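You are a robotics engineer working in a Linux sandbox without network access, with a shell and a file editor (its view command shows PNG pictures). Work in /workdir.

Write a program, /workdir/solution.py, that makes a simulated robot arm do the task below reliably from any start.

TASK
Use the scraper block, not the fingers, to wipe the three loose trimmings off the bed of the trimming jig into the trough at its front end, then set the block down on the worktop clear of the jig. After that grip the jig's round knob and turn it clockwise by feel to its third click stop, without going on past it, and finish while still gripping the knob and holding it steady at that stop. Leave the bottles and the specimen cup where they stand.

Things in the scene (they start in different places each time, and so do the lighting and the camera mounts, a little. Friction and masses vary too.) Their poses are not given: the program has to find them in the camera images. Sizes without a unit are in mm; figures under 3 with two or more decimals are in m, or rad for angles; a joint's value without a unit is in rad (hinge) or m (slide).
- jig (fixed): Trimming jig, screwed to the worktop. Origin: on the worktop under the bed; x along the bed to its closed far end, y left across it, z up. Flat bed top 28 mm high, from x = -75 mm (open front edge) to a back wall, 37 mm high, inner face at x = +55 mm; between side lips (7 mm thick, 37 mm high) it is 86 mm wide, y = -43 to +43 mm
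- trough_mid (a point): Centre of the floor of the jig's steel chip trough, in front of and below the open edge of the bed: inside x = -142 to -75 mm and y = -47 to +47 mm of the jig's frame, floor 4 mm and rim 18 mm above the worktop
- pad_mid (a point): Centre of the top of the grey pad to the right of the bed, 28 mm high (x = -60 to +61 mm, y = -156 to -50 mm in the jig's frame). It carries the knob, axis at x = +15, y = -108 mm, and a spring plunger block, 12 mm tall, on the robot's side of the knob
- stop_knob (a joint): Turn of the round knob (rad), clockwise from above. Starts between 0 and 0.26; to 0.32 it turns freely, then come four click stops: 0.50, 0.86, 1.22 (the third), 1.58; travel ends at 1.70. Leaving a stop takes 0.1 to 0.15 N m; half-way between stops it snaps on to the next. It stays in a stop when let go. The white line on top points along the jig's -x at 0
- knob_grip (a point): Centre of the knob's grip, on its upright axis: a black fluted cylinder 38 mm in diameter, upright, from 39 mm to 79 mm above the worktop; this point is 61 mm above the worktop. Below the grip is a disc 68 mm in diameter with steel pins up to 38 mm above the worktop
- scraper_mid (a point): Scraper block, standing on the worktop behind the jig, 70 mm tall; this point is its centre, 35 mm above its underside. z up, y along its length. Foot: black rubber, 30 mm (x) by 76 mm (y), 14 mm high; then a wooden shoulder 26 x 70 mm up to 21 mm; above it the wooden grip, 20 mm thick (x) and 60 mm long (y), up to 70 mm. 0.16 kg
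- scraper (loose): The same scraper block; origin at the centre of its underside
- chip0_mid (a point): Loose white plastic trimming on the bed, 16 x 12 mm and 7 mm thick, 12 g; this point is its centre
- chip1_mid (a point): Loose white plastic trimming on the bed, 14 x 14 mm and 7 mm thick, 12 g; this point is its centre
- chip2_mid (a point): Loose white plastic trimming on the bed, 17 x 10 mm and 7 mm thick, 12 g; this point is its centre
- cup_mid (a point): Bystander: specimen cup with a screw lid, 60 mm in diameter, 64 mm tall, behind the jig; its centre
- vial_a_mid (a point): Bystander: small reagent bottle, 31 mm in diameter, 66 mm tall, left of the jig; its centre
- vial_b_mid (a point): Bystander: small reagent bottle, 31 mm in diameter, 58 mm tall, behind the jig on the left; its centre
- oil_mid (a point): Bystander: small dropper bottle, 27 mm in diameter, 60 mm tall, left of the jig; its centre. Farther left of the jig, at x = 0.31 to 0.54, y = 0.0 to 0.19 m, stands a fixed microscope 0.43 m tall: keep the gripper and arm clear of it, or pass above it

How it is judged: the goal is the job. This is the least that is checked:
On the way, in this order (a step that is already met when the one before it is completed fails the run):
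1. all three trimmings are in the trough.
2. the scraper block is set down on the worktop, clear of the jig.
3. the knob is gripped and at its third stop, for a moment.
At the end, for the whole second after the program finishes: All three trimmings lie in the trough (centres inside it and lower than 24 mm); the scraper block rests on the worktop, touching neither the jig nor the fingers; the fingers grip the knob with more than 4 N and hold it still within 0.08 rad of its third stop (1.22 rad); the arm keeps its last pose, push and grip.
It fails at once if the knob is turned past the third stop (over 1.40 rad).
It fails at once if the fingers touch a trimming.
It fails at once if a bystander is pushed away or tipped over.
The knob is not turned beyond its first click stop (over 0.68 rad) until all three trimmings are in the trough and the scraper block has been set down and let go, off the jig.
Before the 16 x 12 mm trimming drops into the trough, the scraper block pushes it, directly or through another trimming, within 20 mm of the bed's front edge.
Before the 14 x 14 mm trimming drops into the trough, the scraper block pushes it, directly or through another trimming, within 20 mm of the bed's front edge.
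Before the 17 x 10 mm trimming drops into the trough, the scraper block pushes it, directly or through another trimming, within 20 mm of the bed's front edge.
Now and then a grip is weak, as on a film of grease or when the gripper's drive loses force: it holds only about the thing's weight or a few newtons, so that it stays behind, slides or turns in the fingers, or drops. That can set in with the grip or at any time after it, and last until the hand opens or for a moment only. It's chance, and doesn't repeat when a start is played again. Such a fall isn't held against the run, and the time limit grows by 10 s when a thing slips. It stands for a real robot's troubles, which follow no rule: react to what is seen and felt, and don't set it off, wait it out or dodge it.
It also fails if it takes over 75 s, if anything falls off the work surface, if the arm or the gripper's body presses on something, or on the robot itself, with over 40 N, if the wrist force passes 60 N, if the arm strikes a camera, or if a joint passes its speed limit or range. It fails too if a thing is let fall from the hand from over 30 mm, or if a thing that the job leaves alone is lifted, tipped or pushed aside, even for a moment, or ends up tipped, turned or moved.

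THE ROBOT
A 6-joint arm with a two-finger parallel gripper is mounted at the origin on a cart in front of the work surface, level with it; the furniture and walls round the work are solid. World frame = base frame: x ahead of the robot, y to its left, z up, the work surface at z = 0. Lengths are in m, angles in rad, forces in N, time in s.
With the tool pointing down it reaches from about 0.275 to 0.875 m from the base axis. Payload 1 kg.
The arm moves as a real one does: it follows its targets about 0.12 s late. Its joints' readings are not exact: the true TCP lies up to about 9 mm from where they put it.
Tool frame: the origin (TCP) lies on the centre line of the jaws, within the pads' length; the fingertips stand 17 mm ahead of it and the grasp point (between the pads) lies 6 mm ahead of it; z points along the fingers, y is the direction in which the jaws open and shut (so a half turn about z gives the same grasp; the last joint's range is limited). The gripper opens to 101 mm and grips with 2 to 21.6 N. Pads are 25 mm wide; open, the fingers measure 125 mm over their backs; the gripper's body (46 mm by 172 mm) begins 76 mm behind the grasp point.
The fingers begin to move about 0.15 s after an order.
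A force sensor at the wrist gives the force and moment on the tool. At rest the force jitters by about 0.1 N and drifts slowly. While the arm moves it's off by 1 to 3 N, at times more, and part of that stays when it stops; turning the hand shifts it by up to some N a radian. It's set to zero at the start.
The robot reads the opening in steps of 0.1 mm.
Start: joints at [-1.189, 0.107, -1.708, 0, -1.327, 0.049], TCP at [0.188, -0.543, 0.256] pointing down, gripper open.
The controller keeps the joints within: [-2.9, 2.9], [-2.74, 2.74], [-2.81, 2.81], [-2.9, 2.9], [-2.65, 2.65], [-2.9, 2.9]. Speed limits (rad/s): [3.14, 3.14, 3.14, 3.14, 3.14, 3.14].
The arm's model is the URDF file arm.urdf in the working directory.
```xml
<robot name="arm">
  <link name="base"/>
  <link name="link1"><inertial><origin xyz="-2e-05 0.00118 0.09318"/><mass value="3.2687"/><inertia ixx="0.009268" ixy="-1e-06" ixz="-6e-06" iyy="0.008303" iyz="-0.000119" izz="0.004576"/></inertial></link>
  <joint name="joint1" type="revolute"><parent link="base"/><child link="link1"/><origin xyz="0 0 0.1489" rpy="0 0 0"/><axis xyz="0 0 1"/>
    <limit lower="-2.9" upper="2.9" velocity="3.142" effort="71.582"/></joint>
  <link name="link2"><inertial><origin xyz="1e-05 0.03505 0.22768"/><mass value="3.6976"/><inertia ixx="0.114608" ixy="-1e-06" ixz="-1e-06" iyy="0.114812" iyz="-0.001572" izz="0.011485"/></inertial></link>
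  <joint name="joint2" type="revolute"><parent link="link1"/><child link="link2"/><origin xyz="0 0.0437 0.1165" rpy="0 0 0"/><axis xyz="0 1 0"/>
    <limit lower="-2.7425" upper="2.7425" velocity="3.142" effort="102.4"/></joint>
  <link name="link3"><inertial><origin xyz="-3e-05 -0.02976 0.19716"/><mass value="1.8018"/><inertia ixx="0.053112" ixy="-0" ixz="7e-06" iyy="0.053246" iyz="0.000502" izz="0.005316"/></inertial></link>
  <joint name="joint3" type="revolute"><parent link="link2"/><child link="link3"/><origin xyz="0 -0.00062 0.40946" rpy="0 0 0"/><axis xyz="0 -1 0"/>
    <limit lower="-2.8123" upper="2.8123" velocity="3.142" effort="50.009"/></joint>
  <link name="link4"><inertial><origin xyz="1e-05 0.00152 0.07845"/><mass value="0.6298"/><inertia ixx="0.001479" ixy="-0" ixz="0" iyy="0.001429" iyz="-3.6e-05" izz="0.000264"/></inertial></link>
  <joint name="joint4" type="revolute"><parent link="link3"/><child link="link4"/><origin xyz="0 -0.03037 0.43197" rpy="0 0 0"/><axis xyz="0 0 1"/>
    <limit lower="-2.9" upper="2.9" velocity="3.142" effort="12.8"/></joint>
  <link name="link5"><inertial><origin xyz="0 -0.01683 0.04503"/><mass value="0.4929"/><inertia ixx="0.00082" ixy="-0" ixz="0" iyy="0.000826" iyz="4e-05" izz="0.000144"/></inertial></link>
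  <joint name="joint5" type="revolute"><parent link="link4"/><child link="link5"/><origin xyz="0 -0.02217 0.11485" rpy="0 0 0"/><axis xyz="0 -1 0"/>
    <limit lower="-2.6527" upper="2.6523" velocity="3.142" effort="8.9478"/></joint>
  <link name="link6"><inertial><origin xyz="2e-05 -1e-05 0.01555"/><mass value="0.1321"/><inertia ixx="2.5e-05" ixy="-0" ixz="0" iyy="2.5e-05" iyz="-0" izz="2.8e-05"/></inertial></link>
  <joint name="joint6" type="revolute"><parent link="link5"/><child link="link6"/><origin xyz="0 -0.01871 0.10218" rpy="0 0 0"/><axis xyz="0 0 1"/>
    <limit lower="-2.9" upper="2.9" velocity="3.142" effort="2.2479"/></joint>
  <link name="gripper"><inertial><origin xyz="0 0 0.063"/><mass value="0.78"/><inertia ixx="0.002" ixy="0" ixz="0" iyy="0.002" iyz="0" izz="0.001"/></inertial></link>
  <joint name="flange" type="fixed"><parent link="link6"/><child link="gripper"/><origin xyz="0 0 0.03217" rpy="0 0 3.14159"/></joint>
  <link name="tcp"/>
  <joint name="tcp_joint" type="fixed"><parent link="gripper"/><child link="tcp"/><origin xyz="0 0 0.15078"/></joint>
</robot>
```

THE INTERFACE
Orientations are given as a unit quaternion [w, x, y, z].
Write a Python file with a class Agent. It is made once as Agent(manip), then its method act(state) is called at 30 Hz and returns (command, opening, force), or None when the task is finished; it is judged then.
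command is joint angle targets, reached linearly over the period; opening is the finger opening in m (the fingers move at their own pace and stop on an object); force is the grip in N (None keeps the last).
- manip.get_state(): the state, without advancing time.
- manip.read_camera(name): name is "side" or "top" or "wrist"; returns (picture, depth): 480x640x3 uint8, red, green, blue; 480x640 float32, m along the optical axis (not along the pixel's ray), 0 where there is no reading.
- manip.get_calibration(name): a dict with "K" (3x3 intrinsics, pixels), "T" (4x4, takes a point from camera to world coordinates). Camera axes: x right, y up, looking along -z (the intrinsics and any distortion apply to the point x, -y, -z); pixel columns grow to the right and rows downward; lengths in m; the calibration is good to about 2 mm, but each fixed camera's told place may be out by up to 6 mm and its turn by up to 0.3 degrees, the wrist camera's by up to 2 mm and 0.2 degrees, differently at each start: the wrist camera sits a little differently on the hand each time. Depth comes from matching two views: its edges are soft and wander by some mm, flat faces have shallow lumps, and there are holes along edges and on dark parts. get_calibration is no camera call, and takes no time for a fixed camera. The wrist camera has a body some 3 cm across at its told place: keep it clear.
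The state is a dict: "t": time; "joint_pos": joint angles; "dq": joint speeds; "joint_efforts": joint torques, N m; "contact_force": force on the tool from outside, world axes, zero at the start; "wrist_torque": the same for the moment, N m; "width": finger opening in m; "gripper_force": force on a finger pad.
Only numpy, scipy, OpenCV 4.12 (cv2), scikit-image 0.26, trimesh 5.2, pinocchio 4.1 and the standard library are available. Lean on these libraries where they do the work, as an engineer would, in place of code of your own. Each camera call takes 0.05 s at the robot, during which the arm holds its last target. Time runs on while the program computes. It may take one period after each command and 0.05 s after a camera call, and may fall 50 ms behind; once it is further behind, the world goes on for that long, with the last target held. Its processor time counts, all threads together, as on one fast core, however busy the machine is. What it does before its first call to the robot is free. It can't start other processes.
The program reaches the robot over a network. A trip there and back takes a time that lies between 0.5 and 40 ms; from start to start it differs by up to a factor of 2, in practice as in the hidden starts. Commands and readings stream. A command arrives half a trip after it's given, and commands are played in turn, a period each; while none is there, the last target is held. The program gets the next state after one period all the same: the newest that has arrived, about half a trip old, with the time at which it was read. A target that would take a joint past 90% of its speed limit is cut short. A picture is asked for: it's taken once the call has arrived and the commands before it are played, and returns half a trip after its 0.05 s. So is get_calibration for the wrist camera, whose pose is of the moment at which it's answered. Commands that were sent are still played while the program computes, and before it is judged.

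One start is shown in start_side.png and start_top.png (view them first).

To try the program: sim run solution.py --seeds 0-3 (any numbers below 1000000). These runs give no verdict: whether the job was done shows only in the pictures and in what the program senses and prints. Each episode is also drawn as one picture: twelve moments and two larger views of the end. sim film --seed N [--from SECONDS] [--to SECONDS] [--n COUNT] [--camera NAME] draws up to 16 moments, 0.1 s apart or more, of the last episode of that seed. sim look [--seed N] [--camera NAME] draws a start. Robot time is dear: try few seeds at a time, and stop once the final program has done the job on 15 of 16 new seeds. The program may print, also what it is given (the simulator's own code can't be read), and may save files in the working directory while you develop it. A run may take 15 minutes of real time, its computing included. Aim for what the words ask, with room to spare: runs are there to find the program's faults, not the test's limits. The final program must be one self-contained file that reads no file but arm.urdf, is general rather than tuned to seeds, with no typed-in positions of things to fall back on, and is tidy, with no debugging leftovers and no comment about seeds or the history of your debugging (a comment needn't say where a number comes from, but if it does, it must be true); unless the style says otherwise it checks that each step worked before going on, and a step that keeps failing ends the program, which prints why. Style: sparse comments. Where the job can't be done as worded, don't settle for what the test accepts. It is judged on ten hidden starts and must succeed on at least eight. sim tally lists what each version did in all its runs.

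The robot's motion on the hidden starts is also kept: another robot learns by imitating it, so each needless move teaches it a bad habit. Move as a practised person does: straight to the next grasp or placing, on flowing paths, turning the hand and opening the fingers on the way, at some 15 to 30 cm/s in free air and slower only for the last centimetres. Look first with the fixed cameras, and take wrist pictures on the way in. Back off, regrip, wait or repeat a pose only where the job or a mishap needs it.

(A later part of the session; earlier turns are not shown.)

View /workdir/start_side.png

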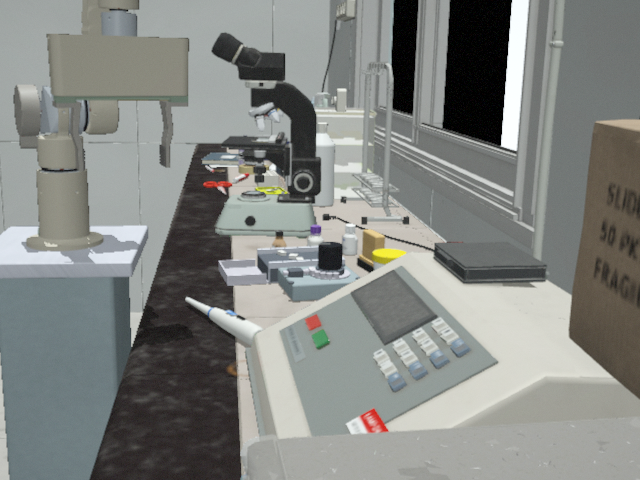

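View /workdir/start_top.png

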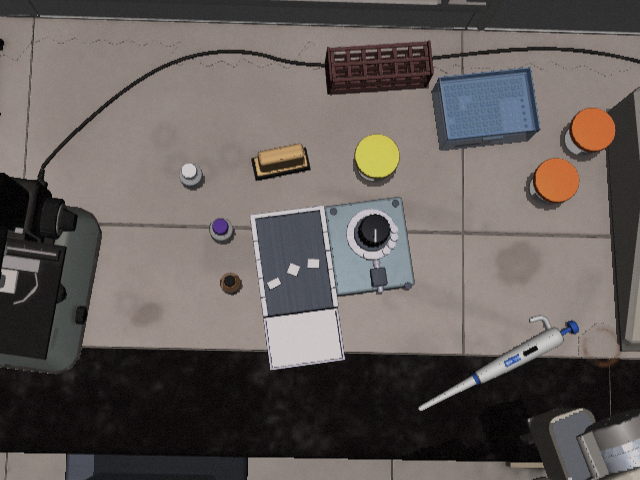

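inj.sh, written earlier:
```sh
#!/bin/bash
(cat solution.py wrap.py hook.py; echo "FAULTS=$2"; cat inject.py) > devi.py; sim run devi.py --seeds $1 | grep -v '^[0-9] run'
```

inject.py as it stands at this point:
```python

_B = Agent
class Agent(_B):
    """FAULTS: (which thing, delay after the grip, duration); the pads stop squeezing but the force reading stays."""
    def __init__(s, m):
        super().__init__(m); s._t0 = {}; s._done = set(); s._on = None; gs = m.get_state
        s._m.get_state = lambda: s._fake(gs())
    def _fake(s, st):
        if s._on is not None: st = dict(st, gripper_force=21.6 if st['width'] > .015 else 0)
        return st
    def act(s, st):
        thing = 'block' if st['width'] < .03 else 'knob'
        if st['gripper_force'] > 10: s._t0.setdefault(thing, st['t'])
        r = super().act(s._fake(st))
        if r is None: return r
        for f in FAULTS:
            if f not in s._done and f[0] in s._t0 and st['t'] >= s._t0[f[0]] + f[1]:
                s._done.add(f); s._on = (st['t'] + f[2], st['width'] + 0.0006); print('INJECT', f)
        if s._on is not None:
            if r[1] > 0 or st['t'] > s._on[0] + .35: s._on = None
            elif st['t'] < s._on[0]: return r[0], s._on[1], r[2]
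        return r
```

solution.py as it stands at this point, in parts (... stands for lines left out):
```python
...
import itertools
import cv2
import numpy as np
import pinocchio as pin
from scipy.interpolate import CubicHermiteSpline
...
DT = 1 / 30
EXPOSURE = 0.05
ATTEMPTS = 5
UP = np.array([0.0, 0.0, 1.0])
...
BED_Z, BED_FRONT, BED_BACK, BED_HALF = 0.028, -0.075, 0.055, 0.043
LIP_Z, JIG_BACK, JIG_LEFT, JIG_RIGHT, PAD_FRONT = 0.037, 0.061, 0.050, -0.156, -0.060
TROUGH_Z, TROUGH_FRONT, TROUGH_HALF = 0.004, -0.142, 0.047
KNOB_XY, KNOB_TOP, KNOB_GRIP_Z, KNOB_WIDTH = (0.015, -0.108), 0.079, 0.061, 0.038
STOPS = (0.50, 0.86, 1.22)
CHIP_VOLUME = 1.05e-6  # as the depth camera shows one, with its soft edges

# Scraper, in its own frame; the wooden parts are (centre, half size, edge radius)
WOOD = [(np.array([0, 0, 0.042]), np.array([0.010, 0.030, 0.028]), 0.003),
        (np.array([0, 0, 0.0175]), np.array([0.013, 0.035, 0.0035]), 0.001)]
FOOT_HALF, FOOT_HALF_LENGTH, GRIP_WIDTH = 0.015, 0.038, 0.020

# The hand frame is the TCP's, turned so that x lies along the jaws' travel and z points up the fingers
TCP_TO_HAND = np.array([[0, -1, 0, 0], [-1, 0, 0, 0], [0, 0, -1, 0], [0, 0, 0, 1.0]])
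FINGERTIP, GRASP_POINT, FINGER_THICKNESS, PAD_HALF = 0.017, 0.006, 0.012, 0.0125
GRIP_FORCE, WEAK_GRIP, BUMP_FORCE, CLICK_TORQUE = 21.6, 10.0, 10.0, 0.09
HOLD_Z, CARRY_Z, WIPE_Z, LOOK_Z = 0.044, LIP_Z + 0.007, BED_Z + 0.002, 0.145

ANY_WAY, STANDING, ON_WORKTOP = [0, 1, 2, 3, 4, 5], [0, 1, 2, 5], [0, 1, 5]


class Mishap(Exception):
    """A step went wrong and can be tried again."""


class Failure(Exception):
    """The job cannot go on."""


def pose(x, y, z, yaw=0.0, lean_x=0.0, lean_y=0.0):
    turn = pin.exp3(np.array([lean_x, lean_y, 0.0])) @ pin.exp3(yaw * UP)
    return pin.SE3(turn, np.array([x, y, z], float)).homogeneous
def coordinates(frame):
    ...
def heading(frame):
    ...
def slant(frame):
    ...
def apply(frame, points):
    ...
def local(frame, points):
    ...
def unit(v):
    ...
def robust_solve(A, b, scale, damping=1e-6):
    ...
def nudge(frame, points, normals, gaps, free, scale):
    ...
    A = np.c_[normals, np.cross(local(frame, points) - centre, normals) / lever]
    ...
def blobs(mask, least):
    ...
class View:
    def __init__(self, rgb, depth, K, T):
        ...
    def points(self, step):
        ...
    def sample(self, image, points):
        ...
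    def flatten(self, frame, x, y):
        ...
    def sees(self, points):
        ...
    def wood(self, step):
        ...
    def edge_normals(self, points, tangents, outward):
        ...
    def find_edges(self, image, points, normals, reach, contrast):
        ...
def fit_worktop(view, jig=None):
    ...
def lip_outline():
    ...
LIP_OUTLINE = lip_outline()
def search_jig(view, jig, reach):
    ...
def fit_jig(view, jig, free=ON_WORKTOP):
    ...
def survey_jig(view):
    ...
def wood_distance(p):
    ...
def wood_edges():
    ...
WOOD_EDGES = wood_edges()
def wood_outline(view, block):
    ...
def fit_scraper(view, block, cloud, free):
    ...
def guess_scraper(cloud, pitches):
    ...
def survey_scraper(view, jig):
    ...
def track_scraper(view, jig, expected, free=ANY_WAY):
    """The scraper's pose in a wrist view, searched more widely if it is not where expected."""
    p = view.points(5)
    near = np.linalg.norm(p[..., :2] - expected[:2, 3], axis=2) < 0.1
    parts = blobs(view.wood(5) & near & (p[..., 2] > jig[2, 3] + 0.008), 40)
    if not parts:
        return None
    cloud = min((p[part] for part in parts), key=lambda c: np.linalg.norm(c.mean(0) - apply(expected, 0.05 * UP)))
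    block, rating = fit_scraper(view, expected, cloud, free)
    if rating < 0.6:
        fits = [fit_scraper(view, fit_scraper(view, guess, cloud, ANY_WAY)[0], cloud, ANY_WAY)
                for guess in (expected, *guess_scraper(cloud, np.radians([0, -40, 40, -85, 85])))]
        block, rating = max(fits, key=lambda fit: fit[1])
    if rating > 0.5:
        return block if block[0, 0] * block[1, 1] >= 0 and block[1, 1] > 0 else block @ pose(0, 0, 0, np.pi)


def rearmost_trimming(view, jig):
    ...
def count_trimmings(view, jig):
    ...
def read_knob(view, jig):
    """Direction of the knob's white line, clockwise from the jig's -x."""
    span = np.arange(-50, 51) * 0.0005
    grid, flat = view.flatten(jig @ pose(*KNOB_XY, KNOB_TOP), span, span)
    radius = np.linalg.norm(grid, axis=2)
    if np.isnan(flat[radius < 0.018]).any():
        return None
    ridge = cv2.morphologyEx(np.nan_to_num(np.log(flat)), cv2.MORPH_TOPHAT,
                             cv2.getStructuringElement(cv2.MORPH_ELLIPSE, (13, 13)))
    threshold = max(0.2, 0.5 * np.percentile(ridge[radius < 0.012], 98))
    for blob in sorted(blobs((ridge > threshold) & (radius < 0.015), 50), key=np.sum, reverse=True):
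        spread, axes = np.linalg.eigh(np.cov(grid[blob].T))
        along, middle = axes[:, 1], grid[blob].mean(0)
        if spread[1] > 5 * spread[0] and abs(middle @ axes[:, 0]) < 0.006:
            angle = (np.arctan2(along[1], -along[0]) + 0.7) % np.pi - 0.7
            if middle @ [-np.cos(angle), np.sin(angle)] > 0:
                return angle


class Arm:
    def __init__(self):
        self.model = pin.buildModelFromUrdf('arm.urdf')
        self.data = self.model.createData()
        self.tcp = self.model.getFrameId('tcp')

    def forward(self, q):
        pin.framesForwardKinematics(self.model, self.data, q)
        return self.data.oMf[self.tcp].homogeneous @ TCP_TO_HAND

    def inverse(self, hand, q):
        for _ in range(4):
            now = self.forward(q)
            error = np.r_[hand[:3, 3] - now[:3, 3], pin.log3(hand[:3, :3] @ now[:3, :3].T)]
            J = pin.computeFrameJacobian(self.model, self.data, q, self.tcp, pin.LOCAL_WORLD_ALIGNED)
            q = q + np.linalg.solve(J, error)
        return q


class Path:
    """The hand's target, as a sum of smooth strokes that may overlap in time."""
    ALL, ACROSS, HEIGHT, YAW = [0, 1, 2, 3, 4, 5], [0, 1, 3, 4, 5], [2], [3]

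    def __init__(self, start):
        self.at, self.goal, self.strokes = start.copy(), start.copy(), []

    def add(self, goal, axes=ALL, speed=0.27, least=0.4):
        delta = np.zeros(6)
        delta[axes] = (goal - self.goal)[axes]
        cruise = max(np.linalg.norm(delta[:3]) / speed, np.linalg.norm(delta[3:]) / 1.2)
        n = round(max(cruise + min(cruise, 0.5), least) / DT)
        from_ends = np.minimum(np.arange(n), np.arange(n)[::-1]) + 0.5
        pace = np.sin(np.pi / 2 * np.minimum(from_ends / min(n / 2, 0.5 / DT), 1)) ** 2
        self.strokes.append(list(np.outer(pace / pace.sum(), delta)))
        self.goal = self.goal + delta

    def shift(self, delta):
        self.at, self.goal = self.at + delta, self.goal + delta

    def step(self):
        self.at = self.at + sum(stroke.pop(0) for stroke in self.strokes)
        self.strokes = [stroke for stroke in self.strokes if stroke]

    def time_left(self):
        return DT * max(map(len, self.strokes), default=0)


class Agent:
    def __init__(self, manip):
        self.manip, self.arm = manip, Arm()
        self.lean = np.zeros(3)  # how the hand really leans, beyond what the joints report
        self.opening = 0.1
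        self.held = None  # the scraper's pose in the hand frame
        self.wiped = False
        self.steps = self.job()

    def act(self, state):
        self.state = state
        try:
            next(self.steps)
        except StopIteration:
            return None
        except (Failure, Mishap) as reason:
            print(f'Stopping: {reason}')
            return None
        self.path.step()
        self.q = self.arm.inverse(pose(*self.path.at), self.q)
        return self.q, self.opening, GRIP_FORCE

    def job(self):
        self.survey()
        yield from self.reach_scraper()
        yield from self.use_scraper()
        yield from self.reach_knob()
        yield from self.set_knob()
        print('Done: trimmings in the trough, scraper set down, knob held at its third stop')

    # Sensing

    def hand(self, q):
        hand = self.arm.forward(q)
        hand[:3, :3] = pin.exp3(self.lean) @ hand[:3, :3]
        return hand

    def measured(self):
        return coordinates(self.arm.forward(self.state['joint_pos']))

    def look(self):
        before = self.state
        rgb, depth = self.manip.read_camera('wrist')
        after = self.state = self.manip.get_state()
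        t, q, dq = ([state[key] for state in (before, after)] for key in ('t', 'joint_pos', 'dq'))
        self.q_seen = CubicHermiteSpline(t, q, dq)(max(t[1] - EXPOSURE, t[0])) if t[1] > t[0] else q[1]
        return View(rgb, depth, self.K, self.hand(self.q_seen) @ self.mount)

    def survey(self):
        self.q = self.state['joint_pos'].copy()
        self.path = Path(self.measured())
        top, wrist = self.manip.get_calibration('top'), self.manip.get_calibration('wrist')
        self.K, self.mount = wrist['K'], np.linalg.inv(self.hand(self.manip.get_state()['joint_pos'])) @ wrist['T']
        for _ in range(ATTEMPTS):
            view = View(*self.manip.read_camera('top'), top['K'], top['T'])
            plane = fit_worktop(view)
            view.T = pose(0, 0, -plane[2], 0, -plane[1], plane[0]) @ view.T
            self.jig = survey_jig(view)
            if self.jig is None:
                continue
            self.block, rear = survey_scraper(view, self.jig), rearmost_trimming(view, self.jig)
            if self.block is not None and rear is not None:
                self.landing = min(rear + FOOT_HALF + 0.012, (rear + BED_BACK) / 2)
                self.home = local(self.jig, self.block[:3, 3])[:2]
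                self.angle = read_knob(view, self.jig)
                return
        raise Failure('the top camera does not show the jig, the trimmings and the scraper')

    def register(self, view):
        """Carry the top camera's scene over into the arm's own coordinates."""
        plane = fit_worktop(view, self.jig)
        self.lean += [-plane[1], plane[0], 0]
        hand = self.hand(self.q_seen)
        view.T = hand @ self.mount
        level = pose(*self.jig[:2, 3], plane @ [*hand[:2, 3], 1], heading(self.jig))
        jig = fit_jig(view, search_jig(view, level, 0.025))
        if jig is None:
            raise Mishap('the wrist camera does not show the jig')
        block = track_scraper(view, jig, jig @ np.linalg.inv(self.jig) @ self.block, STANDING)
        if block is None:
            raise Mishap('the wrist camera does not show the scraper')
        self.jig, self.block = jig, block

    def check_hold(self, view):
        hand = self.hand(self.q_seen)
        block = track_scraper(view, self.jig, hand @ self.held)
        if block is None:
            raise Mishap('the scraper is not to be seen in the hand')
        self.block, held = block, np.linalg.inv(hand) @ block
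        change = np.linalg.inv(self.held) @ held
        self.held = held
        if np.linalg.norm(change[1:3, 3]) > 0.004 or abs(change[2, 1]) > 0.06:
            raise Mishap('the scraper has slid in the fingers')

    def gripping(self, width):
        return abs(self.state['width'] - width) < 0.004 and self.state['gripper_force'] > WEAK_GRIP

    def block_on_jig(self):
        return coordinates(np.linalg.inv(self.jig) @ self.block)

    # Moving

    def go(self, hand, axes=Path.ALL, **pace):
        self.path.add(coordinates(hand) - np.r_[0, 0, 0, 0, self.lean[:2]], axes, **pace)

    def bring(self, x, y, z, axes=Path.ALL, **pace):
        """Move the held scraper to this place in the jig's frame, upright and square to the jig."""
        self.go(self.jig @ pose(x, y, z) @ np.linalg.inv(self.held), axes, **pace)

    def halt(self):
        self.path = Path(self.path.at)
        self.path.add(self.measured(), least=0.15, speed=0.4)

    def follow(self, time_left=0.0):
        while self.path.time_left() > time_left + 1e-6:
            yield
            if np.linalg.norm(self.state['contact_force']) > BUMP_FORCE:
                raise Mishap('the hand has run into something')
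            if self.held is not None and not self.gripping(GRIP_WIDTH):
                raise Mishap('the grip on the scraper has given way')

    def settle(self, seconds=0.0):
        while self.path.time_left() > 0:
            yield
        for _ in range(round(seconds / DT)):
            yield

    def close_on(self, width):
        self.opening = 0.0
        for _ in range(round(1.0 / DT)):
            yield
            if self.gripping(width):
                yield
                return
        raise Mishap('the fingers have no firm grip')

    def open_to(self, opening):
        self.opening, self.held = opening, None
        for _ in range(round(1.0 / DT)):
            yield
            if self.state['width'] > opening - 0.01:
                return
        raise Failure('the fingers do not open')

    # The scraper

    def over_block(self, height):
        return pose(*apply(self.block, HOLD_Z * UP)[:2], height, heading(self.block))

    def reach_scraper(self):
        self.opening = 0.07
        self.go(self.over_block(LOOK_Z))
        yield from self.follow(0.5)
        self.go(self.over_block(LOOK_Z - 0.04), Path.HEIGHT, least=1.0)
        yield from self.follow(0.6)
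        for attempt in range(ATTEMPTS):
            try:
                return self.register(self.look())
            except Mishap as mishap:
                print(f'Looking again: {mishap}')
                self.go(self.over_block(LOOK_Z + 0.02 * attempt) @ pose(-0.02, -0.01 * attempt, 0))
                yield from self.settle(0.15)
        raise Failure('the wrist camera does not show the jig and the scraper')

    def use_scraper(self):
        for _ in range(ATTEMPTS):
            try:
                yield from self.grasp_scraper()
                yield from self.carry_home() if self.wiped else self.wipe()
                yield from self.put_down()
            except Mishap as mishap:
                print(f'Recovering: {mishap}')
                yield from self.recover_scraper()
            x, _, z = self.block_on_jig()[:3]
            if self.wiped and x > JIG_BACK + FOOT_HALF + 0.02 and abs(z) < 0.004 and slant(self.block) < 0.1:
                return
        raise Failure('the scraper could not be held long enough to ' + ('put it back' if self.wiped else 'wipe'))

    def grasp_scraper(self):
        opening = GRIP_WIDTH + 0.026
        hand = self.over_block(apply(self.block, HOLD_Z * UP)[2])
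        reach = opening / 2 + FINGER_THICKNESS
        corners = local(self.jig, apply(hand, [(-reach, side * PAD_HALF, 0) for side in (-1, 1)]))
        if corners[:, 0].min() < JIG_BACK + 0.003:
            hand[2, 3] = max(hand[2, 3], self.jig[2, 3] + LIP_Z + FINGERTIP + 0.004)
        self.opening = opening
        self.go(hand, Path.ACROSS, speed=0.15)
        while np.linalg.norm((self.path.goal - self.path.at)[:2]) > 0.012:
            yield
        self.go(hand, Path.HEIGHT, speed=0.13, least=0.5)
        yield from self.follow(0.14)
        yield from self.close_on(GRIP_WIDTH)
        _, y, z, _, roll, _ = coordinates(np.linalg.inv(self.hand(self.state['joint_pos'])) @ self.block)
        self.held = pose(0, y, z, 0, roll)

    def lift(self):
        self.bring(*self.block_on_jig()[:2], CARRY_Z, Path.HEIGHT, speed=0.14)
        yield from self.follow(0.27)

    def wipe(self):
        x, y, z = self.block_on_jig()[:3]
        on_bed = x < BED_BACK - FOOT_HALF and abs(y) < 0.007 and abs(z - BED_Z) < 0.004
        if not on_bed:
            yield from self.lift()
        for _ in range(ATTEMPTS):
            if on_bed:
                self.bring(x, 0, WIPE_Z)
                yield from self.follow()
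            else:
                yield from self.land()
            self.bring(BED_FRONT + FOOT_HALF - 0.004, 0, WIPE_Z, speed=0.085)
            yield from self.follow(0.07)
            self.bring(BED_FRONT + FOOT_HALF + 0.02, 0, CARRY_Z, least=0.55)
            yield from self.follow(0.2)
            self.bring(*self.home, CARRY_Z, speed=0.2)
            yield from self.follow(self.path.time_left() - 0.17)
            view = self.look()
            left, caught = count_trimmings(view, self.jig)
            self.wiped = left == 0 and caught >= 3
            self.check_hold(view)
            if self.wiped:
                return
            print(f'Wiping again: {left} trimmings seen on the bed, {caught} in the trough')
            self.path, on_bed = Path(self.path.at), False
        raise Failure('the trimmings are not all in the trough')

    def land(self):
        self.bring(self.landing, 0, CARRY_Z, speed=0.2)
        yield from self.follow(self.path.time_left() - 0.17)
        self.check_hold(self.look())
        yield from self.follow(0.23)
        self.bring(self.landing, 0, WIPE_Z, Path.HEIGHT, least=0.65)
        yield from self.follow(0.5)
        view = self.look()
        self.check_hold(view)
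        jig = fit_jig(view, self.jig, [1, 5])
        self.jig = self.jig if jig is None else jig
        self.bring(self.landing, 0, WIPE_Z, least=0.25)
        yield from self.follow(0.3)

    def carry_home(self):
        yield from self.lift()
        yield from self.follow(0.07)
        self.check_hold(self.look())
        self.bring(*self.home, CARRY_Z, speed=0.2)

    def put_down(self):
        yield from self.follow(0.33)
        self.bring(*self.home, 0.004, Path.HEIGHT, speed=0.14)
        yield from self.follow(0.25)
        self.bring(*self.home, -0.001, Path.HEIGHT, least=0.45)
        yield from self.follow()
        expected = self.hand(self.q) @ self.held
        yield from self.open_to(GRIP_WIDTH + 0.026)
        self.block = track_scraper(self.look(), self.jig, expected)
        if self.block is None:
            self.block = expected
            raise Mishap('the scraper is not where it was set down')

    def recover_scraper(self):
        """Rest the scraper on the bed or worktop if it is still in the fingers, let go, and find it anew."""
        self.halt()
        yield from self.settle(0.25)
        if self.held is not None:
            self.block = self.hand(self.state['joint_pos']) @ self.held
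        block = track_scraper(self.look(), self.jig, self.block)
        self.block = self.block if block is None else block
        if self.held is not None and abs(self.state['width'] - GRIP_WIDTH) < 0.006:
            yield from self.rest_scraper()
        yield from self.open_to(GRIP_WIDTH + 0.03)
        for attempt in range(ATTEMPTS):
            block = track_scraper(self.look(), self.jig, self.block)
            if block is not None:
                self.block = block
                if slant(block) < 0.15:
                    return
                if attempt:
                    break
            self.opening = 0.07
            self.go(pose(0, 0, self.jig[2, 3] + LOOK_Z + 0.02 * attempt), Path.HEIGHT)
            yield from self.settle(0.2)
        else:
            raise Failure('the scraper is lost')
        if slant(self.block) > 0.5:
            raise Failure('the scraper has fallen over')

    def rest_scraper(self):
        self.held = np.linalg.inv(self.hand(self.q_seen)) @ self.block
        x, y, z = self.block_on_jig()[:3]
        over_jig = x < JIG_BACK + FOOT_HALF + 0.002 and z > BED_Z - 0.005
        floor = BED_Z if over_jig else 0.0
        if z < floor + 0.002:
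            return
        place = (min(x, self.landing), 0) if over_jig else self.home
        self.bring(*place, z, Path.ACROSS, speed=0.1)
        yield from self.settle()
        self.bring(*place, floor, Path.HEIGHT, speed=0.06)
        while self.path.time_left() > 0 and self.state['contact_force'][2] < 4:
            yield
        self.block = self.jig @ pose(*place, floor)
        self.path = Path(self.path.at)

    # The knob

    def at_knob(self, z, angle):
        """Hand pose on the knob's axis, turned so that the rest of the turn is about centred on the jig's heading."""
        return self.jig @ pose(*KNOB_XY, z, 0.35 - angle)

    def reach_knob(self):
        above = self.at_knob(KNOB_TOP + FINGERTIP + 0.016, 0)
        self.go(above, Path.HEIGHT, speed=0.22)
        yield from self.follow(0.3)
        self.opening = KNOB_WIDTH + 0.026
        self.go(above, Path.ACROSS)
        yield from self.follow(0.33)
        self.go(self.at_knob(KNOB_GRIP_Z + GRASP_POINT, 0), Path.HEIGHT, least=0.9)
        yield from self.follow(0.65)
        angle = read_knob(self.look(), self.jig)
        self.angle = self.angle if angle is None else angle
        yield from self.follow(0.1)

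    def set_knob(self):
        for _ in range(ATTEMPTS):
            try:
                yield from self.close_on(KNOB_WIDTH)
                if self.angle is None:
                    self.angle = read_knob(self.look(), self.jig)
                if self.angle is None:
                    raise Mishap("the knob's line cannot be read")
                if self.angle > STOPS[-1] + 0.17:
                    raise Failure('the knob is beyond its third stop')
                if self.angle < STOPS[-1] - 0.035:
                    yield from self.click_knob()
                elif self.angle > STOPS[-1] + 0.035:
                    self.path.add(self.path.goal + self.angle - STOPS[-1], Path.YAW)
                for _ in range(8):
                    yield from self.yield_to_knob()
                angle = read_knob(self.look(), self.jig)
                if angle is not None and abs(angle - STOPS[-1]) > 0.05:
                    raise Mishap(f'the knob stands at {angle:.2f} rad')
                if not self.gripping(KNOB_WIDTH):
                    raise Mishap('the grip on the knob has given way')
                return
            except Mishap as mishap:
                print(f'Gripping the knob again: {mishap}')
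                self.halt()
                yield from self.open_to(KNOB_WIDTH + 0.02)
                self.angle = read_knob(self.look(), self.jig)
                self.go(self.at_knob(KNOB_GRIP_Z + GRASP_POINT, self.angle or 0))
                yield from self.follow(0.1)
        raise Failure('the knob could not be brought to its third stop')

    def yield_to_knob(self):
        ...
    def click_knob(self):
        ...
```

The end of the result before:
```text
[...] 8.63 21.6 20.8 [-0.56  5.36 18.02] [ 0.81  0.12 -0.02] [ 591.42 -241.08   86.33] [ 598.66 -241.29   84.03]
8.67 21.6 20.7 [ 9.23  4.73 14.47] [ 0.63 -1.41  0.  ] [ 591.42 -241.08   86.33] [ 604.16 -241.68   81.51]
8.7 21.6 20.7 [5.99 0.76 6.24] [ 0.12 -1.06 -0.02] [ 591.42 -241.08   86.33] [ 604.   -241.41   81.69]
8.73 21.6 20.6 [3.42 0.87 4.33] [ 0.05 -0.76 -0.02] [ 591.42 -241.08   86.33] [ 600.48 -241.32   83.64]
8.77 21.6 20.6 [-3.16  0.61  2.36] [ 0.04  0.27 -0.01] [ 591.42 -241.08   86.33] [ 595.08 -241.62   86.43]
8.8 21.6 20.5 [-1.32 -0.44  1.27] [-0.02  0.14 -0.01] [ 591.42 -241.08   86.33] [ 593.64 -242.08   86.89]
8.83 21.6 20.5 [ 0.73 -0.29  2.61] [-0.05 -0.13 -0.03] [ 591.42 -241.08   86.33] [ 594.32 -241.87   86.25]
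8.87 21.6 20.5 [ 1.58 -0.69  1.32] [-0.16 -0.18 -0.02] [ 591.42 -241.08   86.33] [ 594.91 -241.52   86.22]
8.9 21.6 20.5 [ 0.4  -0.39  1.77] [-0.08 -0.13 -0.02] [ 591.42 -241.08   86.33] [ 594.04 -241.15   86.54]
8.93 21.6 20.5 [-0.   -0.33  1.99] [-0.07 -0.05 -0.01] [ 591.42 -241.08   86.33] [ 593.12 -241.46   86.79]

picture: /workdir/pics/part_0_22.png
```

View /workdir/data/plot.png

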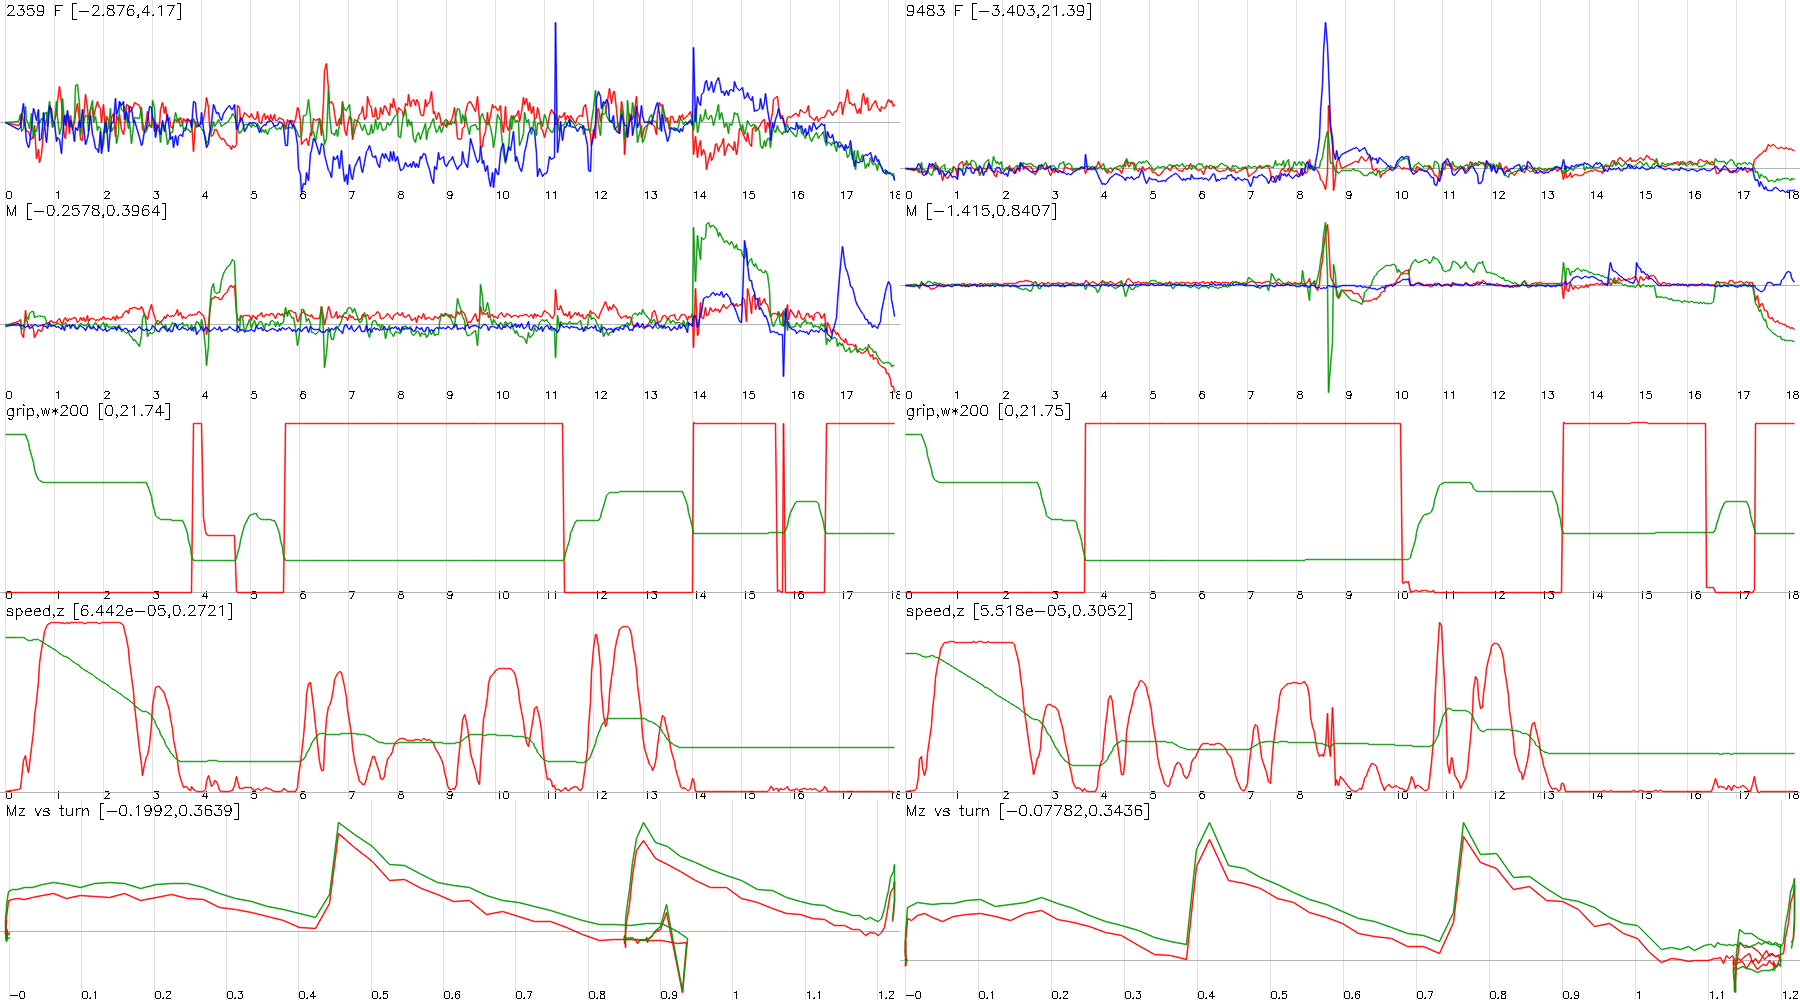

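```bash
cd /workdir; python - <<'E'
s=open('solution.py').read()
def rep(a,b):
    global s
    assert s.count(a)==1,(a,s.count(a)); s=s.replace(a,b)
rep("21.6, 10.0, 10.0, 0.09","21.6, 16.0, 10.0, 0.09")
rep('''class Failure(Exception):''','''class Bump(Mishap):
    """The hand, or what it holds, has run into something."""


class Failure(Exception):''')
rep("raise Mishap('the hand has run into something')","raise Bump('the hand has run into something')")
rep("block if block[0, 0] * block[1, 1] >= 0 and block[1, 1] > 0 else","block if block[1, 1] > 0 else")
rep("""    def halt(self):
        self.path = Path(self.path.at)
        self.path.add(self.measured(), least=0.15, speed=0.4)
""","""    def halt(self, back_off=False):
        self.path = Path(self.path.at)
        if back_off:
            self.path.add(self.measured(), speed=0.4, least=0.15)
""")
rep("self.path, on_bed = Path(self.path.at), False","self.halt()\n            resume = False")
rep("""        for _ in range(ATTEMPTS):
            try:
                yield from self.grasp_scraper()
                yield from self.carry_home() if self.wiped else self.wipe()
                yield from self.put_down()
            except Mishap as mishap:
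                print(f'Recovering: {mishap}')
                yield from self.recover_scraper()
""","""        bumped = False
        for _ in range(ATTEMPTS):
            try:
                yield from self.grasp_scraper()
                yield from self.carry_home() if self.wiped else self.wipe(resume=not bumped)
                yield from self.put_down()
            except Mishap as mishap:
                print(f'Recovering: {mishap}')
                bumped = isinstance(mishap, Bump)
                self.halt(back_off=bumped)
                yield from self.recover_scraper()
""")
rep("""    def wipe(self):
        x, y, z = self.block_on_jig()[:3]
        on_bed = x < BED_BACK - FOOT_HALF and abs(y) < 0.007 and abs(z - BED_Z) < 0.004
        if not on_bed:
            yield from self.lift()
        for _ in range(ATTEMPTS):
            if on_bed:
                self.bring(x, 0, WIPE_Z)
                yield from self.follow()
""","""    def wipe(self, resume):
        \"\"\"Push the trimmings off the bed and set off for home; a stroke already begun may be resumed.\"\"\"
        x, y, z = self.block_on_jig()[:3]
        resume = resume and x < BED_BACK - FOOT_HALF and abs(y) < 0.007 and abs(z - BED_Z) < 0.004
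        if not resume:
            yield from self.lift()
        for _ in range(ATTEMPTS):
            if resume:
                self.bring(x, 0, WIPE_Z)
                yield from self.follow(0.15)
""")
rep("opening = GRIP_WIDTH + 0.026\n        hand","opening = GRIP_WIDTH + CLEARANCE + 0.05 * np.sin(slant(self.block))\n        hand")
s=s.replace("GRIP_WIDTH + 0.026","GRIP_WIDTH + CLEARANCE").replace("KNOB_WIDTH + 0.026","KNOB_WIDTH + CLEARANCE").replace("GRIP_WIDTH + 0.03)","GRIP_WIDTH + CLEARANCE)")
rep("HOLD_Z, CARRY_Z,","CLEARANCE, LOOK_OPENING = 0.026, 0.07\nHOLD_Z, CARRY_Z,")
s=s.replace("self.opening = 0.07\n","self.opening = LOOK_OPENING\n")
rep("FOOT_HALF, FOOT_HALF_LENGTH, GRIP_WIDTH = 0.015, 0.038, 0.020","FOOT_HALF, GRIP_WIDTH = 0.015, 0.020")
i=s.index("    def recover_scraper");j=s.index("    # The knob")
s=s[:i]+'''    def recover_scraper(self):
        """Rest the scraper on the bed or worktop if it is still in the fingers, let go, and find it anew."""
        yield from self.settle(0.1)
        if self.held is not None:
            self.block = self.hand(self.state['joint_pos']) @ self.held
            if self.find_scraper() and abs(self.state['width'] - GRIP_WIDTH) < 0.006:
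                yield from self.rest_scraper()
        yield from self.open_to(GRIP_WIDTH + CLEARANCE)
        if self.find_scraper() and slant(self.block) < 0.1:
            return
        self.opening = LOOK_OPENING
        for attempt in range(ATTEMPTS):
            self.go(self.jig @ pose(0, 0, LOOK_Z + 0.025 * attempt), Path.HEIGHT, speed=0.18)
            yield from self.settle(0.1)
            if self.find_scraper():
                if slant(self.block) > 0.5:
                    raise Failure('the scraper has fallen over')
                return
        raise Failure('the scraper is lost')

    def rest_scraper(self):
        self.held = np.linalg.inv(self.hand(self.q_seen)) @ self.block
        self.block = self.hand(self.q) @ self.held
        x, _, z = self.block_on_jig()[:3]
        over_jig = x < BED_BACK or (x < JIG_BACK + FOOT_HALF + 0.002 and z > LIP_Z - 0.003)
        place, floor = ((min(x, self.landing), 0), BED_Z) if over_jig else (self.home, 0.0)
        if z < floor + 0.003 or (slant(self.block) > 0.2 and not over_jig):
            return
        self.bring(*place, z, Path.ACROSS, speed=0.12, least=0.15)
        yield from self.settle()
        self.bring(*place, floor, Path.HEIGHT, speed=0.08)
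        while self.path.time_left() > 0 and self.state['contact_force'][2] < 4:
            yield
        self.halt()
        self.block = self.jig @ pose(*place, floor)

'''+s[j:]
rep("""    def check_hold(self, view):""","""    def find_scraper(self):
        block = track_scraper(self.look(), self.jig, self.block)
        if block is not None:
            self.block = block
        return block is not None

    def check_hold(self, view):""")
rep("""        expected = self.hand(self.q) @ self.held
        yield from self.open_to(GRIP_WIDTH + CLEARANCE)
        self.block = track_scraper(self.look(), self.jig, expected)
        if self.block is None:
            self.block = expected
            raise Mishap('the scraper is not where it was set down')
""","""        self.block = self.hand(self.q) @ self.held
        yield from self.open_to(GRIP_WIDTH + CLEARANCE)
        if not self.find_scraper() or slant(self.block) > 0.1:
            raise Mishap('the scraper does not stand where it was set down')
""")
rep("""        angle = read_knob(self.look(), self.jig)
        self.angle = self.angle if angle is None else angle
        yield from self.follow(0.1)
""","""        readings = (read_knob(self.look(), self.jig), self.angle)
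        self.angle = next((a for a in readings if a is not None and -0.06 < a < STOPS[0] + 0.06), None)
        yield from self.follow(0.17)
""")
rep("self.go(self.at_knob(KNOB_GRIP_Z + GRASP_POINT, self.angle or 0))","self.go(self.at_knob(KNOB_GRIP_Z + GRASP_POINT, self.angle or 0), Path.YAW, least=0.3)")
rep('''"""Hand pose on the knob's axis, turned so that the rest of the turn is about centred on the jig's heading."""''','''"""Hand pose on the knob's axis, wound back far enough for the rest of the turn."""''')
open('solution.py','w').write(s)

s=open('inject.py').read()
s=s.replace("if s._on is not None: st = dict(st, gripper_force=21.6 if st['width'] > .015 else 0)","if s._on is not None: st = dict(st, gripper_force=s._on[2] if st['width'] > .015 else 0)")
s=s.replace("st['width'] + 0.0006)","st['width'] + 0.0004, f[3])")
open('inject.py','w').write(s)
E
./inj.sh 23 "[('block',0.55,99,21.6),('knob',2.3,99,7)]"; ./inj.sh 24 "[('block',3.7,99,21.6)]"; ./inj.sh 25 "[('block',0.85,99,7)]";  ./inj.sh 26 "[('block',2.6,99,7)]"
```

```text
seed 23: ran (8.1 s, 0.2 s of it while the program computed)
  peaks (forces smoothed over 0.04 s; joint_speed as a share of its limit): {'wrist_N': 3.02, 'joint_speed': 0.27}
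  printed:
    [0.00]     read_knob 0.041
    [2.57]     track_scraper [124.4  13.7  -0.1 -12.5   0.    0. ]
    [4.34] INJECT ('block', 0.55, 99, 21.6)
    [4.38]     track_scraper [126.2  13.6  39.9 -12.3  -0.3  -0.3]
    [5.22]     track_scraper [ 97.6  13.6  11.1  -0.2   4.1 -40.9]
    [5.22] Recovering: the scraper has slid in the fingers
    [5.48]     track_scraper [ 98.4  12.    9.   -0.8  -1.9 -40.5]
    [5.89]     track_scraper [ 98.5  12.1   8.8  -0.8  -1.6 -40.5]
    [6.71]     track_scraper [ 97.7  12.3   9.2  -0.3  -0.7 -40.6]
    [6.71] Stopping: the scraper has fallen over
    [6.71] saved data/run_95355.pkl
seed 23 drawn, picture: /workdir/pics/film_20_23.png
seed 24: ran (18.25 s, 0.11 s of it while the program computed)
  peaks (forces smoothed over 0.04 s; joint_speed as a share of its limit): {'wrist_N': 26.74, 'joint_speed': 0.34}
  printed:
    [0.00]     read_knob 0.027
    [2.45]     track_scraper [122.8   2.8  -0.7 -18.1   0.    0. ]
    [4.42]     track_scraper [126.4   1.9  39.3 -17.3  -0.2  -0.6]
    [5.18]     track_scraper [34.9  0.3 44.4 -0.1 -0.1 -0.1]
    [7.52]     count_trimmings [0, 3]
    [7.52]     track_scraper [-39.8  -0.7  43.5  -0.   -0.1  -0.3]
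    [7.52] INJECT ('block', 3.7, 99, 21.6)
    [8.22] Recovering: the hand has run into something
    [8.48]     track_scraper [37.4  0.7 30.   0.1 -0.5 14.2]
    [8.88]     track_scraper [37.6  1.2 26.3 -1.3  0.4 -0.7]
    [10.08]     track_scraper [35.9  2.3 33.4 -0.6  0.4  0.2]
    [11.82]     track_scraper [123.5   2.9  -1.4  -0.8  -0.7  -0.3]
    [13.24]     read_knob 0.061
    [16.88]     read_knob 1.226
    [16.88] Done: trimmings in the trough, scraper set down, knob held at its third stop
    [16.88] saved data/run_7884.pkl
seed 24 drawn, picture: /workdir/pics/film_21_24.png
seed 25: ran (11.62 s, 0.34 s of it while the program computed)
  peaks (forces smoothed over 0.04 s; joint_speed as a share of its limit): {'wrist_N': 3.07, 'joint_speed': 0.19}
  printed:
    [0.00]     read_knob 0.064
    [2.32]     track_scraper [114.2 -12.7   0.1   9.3   0.    0. ]
    [4.12]     track_scraper [117.7 -12.9  39.7   9.7  -0.4  -0.4]
    [4.38] INJECT ('block', 0.85, 99, 7)
    [4.42] Recovering: the grip on the scraper has given way
    [4.52]     track_scraper [79.7 -7.2 43.7  6.3 -0.3  0.2]
    [6.32]     track_scraper [79.3  6.1 -1.4  3.3 -1.7  0.4]
    [8.43] Recovering: the fingers have no firm grip
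    [9.00]     track_scraper [99.1  8.8 16.1  3.9 -5.9 94.9]
    [10.25]     track_scraper [98.8  8.8 16.3  2.8 -5.8 95.2]
    [10.25] Stopping: the scraper has fallen over
    [10.25] saved data/run_4133.pkl
seed 25 drawn, picture: /workdir/pics/film_22_25.png
seed 26: ran (17.75 s, 0.15 s of it while the program computed)
  peaks (forces smoothed over 0.04 s; joint_speed as a share of its limit): {'wrist_N': 5.71, 'joint_speed': 0.32}
  printed:
    [0.00]     read_knob 0.173
    [2.54]     track_scraper [126.3   1.5   0.3 -14.6   0.    0. ]
    [4.42]     track_scraper [128.5   0.5  39.7 -14.1  -0.2  -0.2]
    [5.22]     track_scraper [33.  -0.5 44.3 -0.5 -0.4  0.1]
    [6.43] INJECT ('block', 2.6, 99, 7)
    [6.47] Recovering: the grip on the scraper has given way
    [6.57]     track_scraper [-30.3   0.   30.5   0.2   0.1   0.2]
    [6.98]     track_scraper [-30.7  -0.4  27.5  -0.4  -0.7   0.1]
    [9.40]     count_trimmings [0, 3]
    [9.40]     track_scraper [-39.3  -0.3  44.    0.4   0.7  -0.2]
    [11.44]     track_scraper [129.1   1.7  -0.3  -0.2  -0.3   0. ]
    [12.88]     read_knob 0.202
    [16.36]     read_knob 1.228
    [16.36] Done: trimmings in the trough, scraper set down, knob held at its third stop
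    [16.36] saved data/run_85413.pkl
seed 26 drawn, picture: /workdir/pics/film_23_26.png
```

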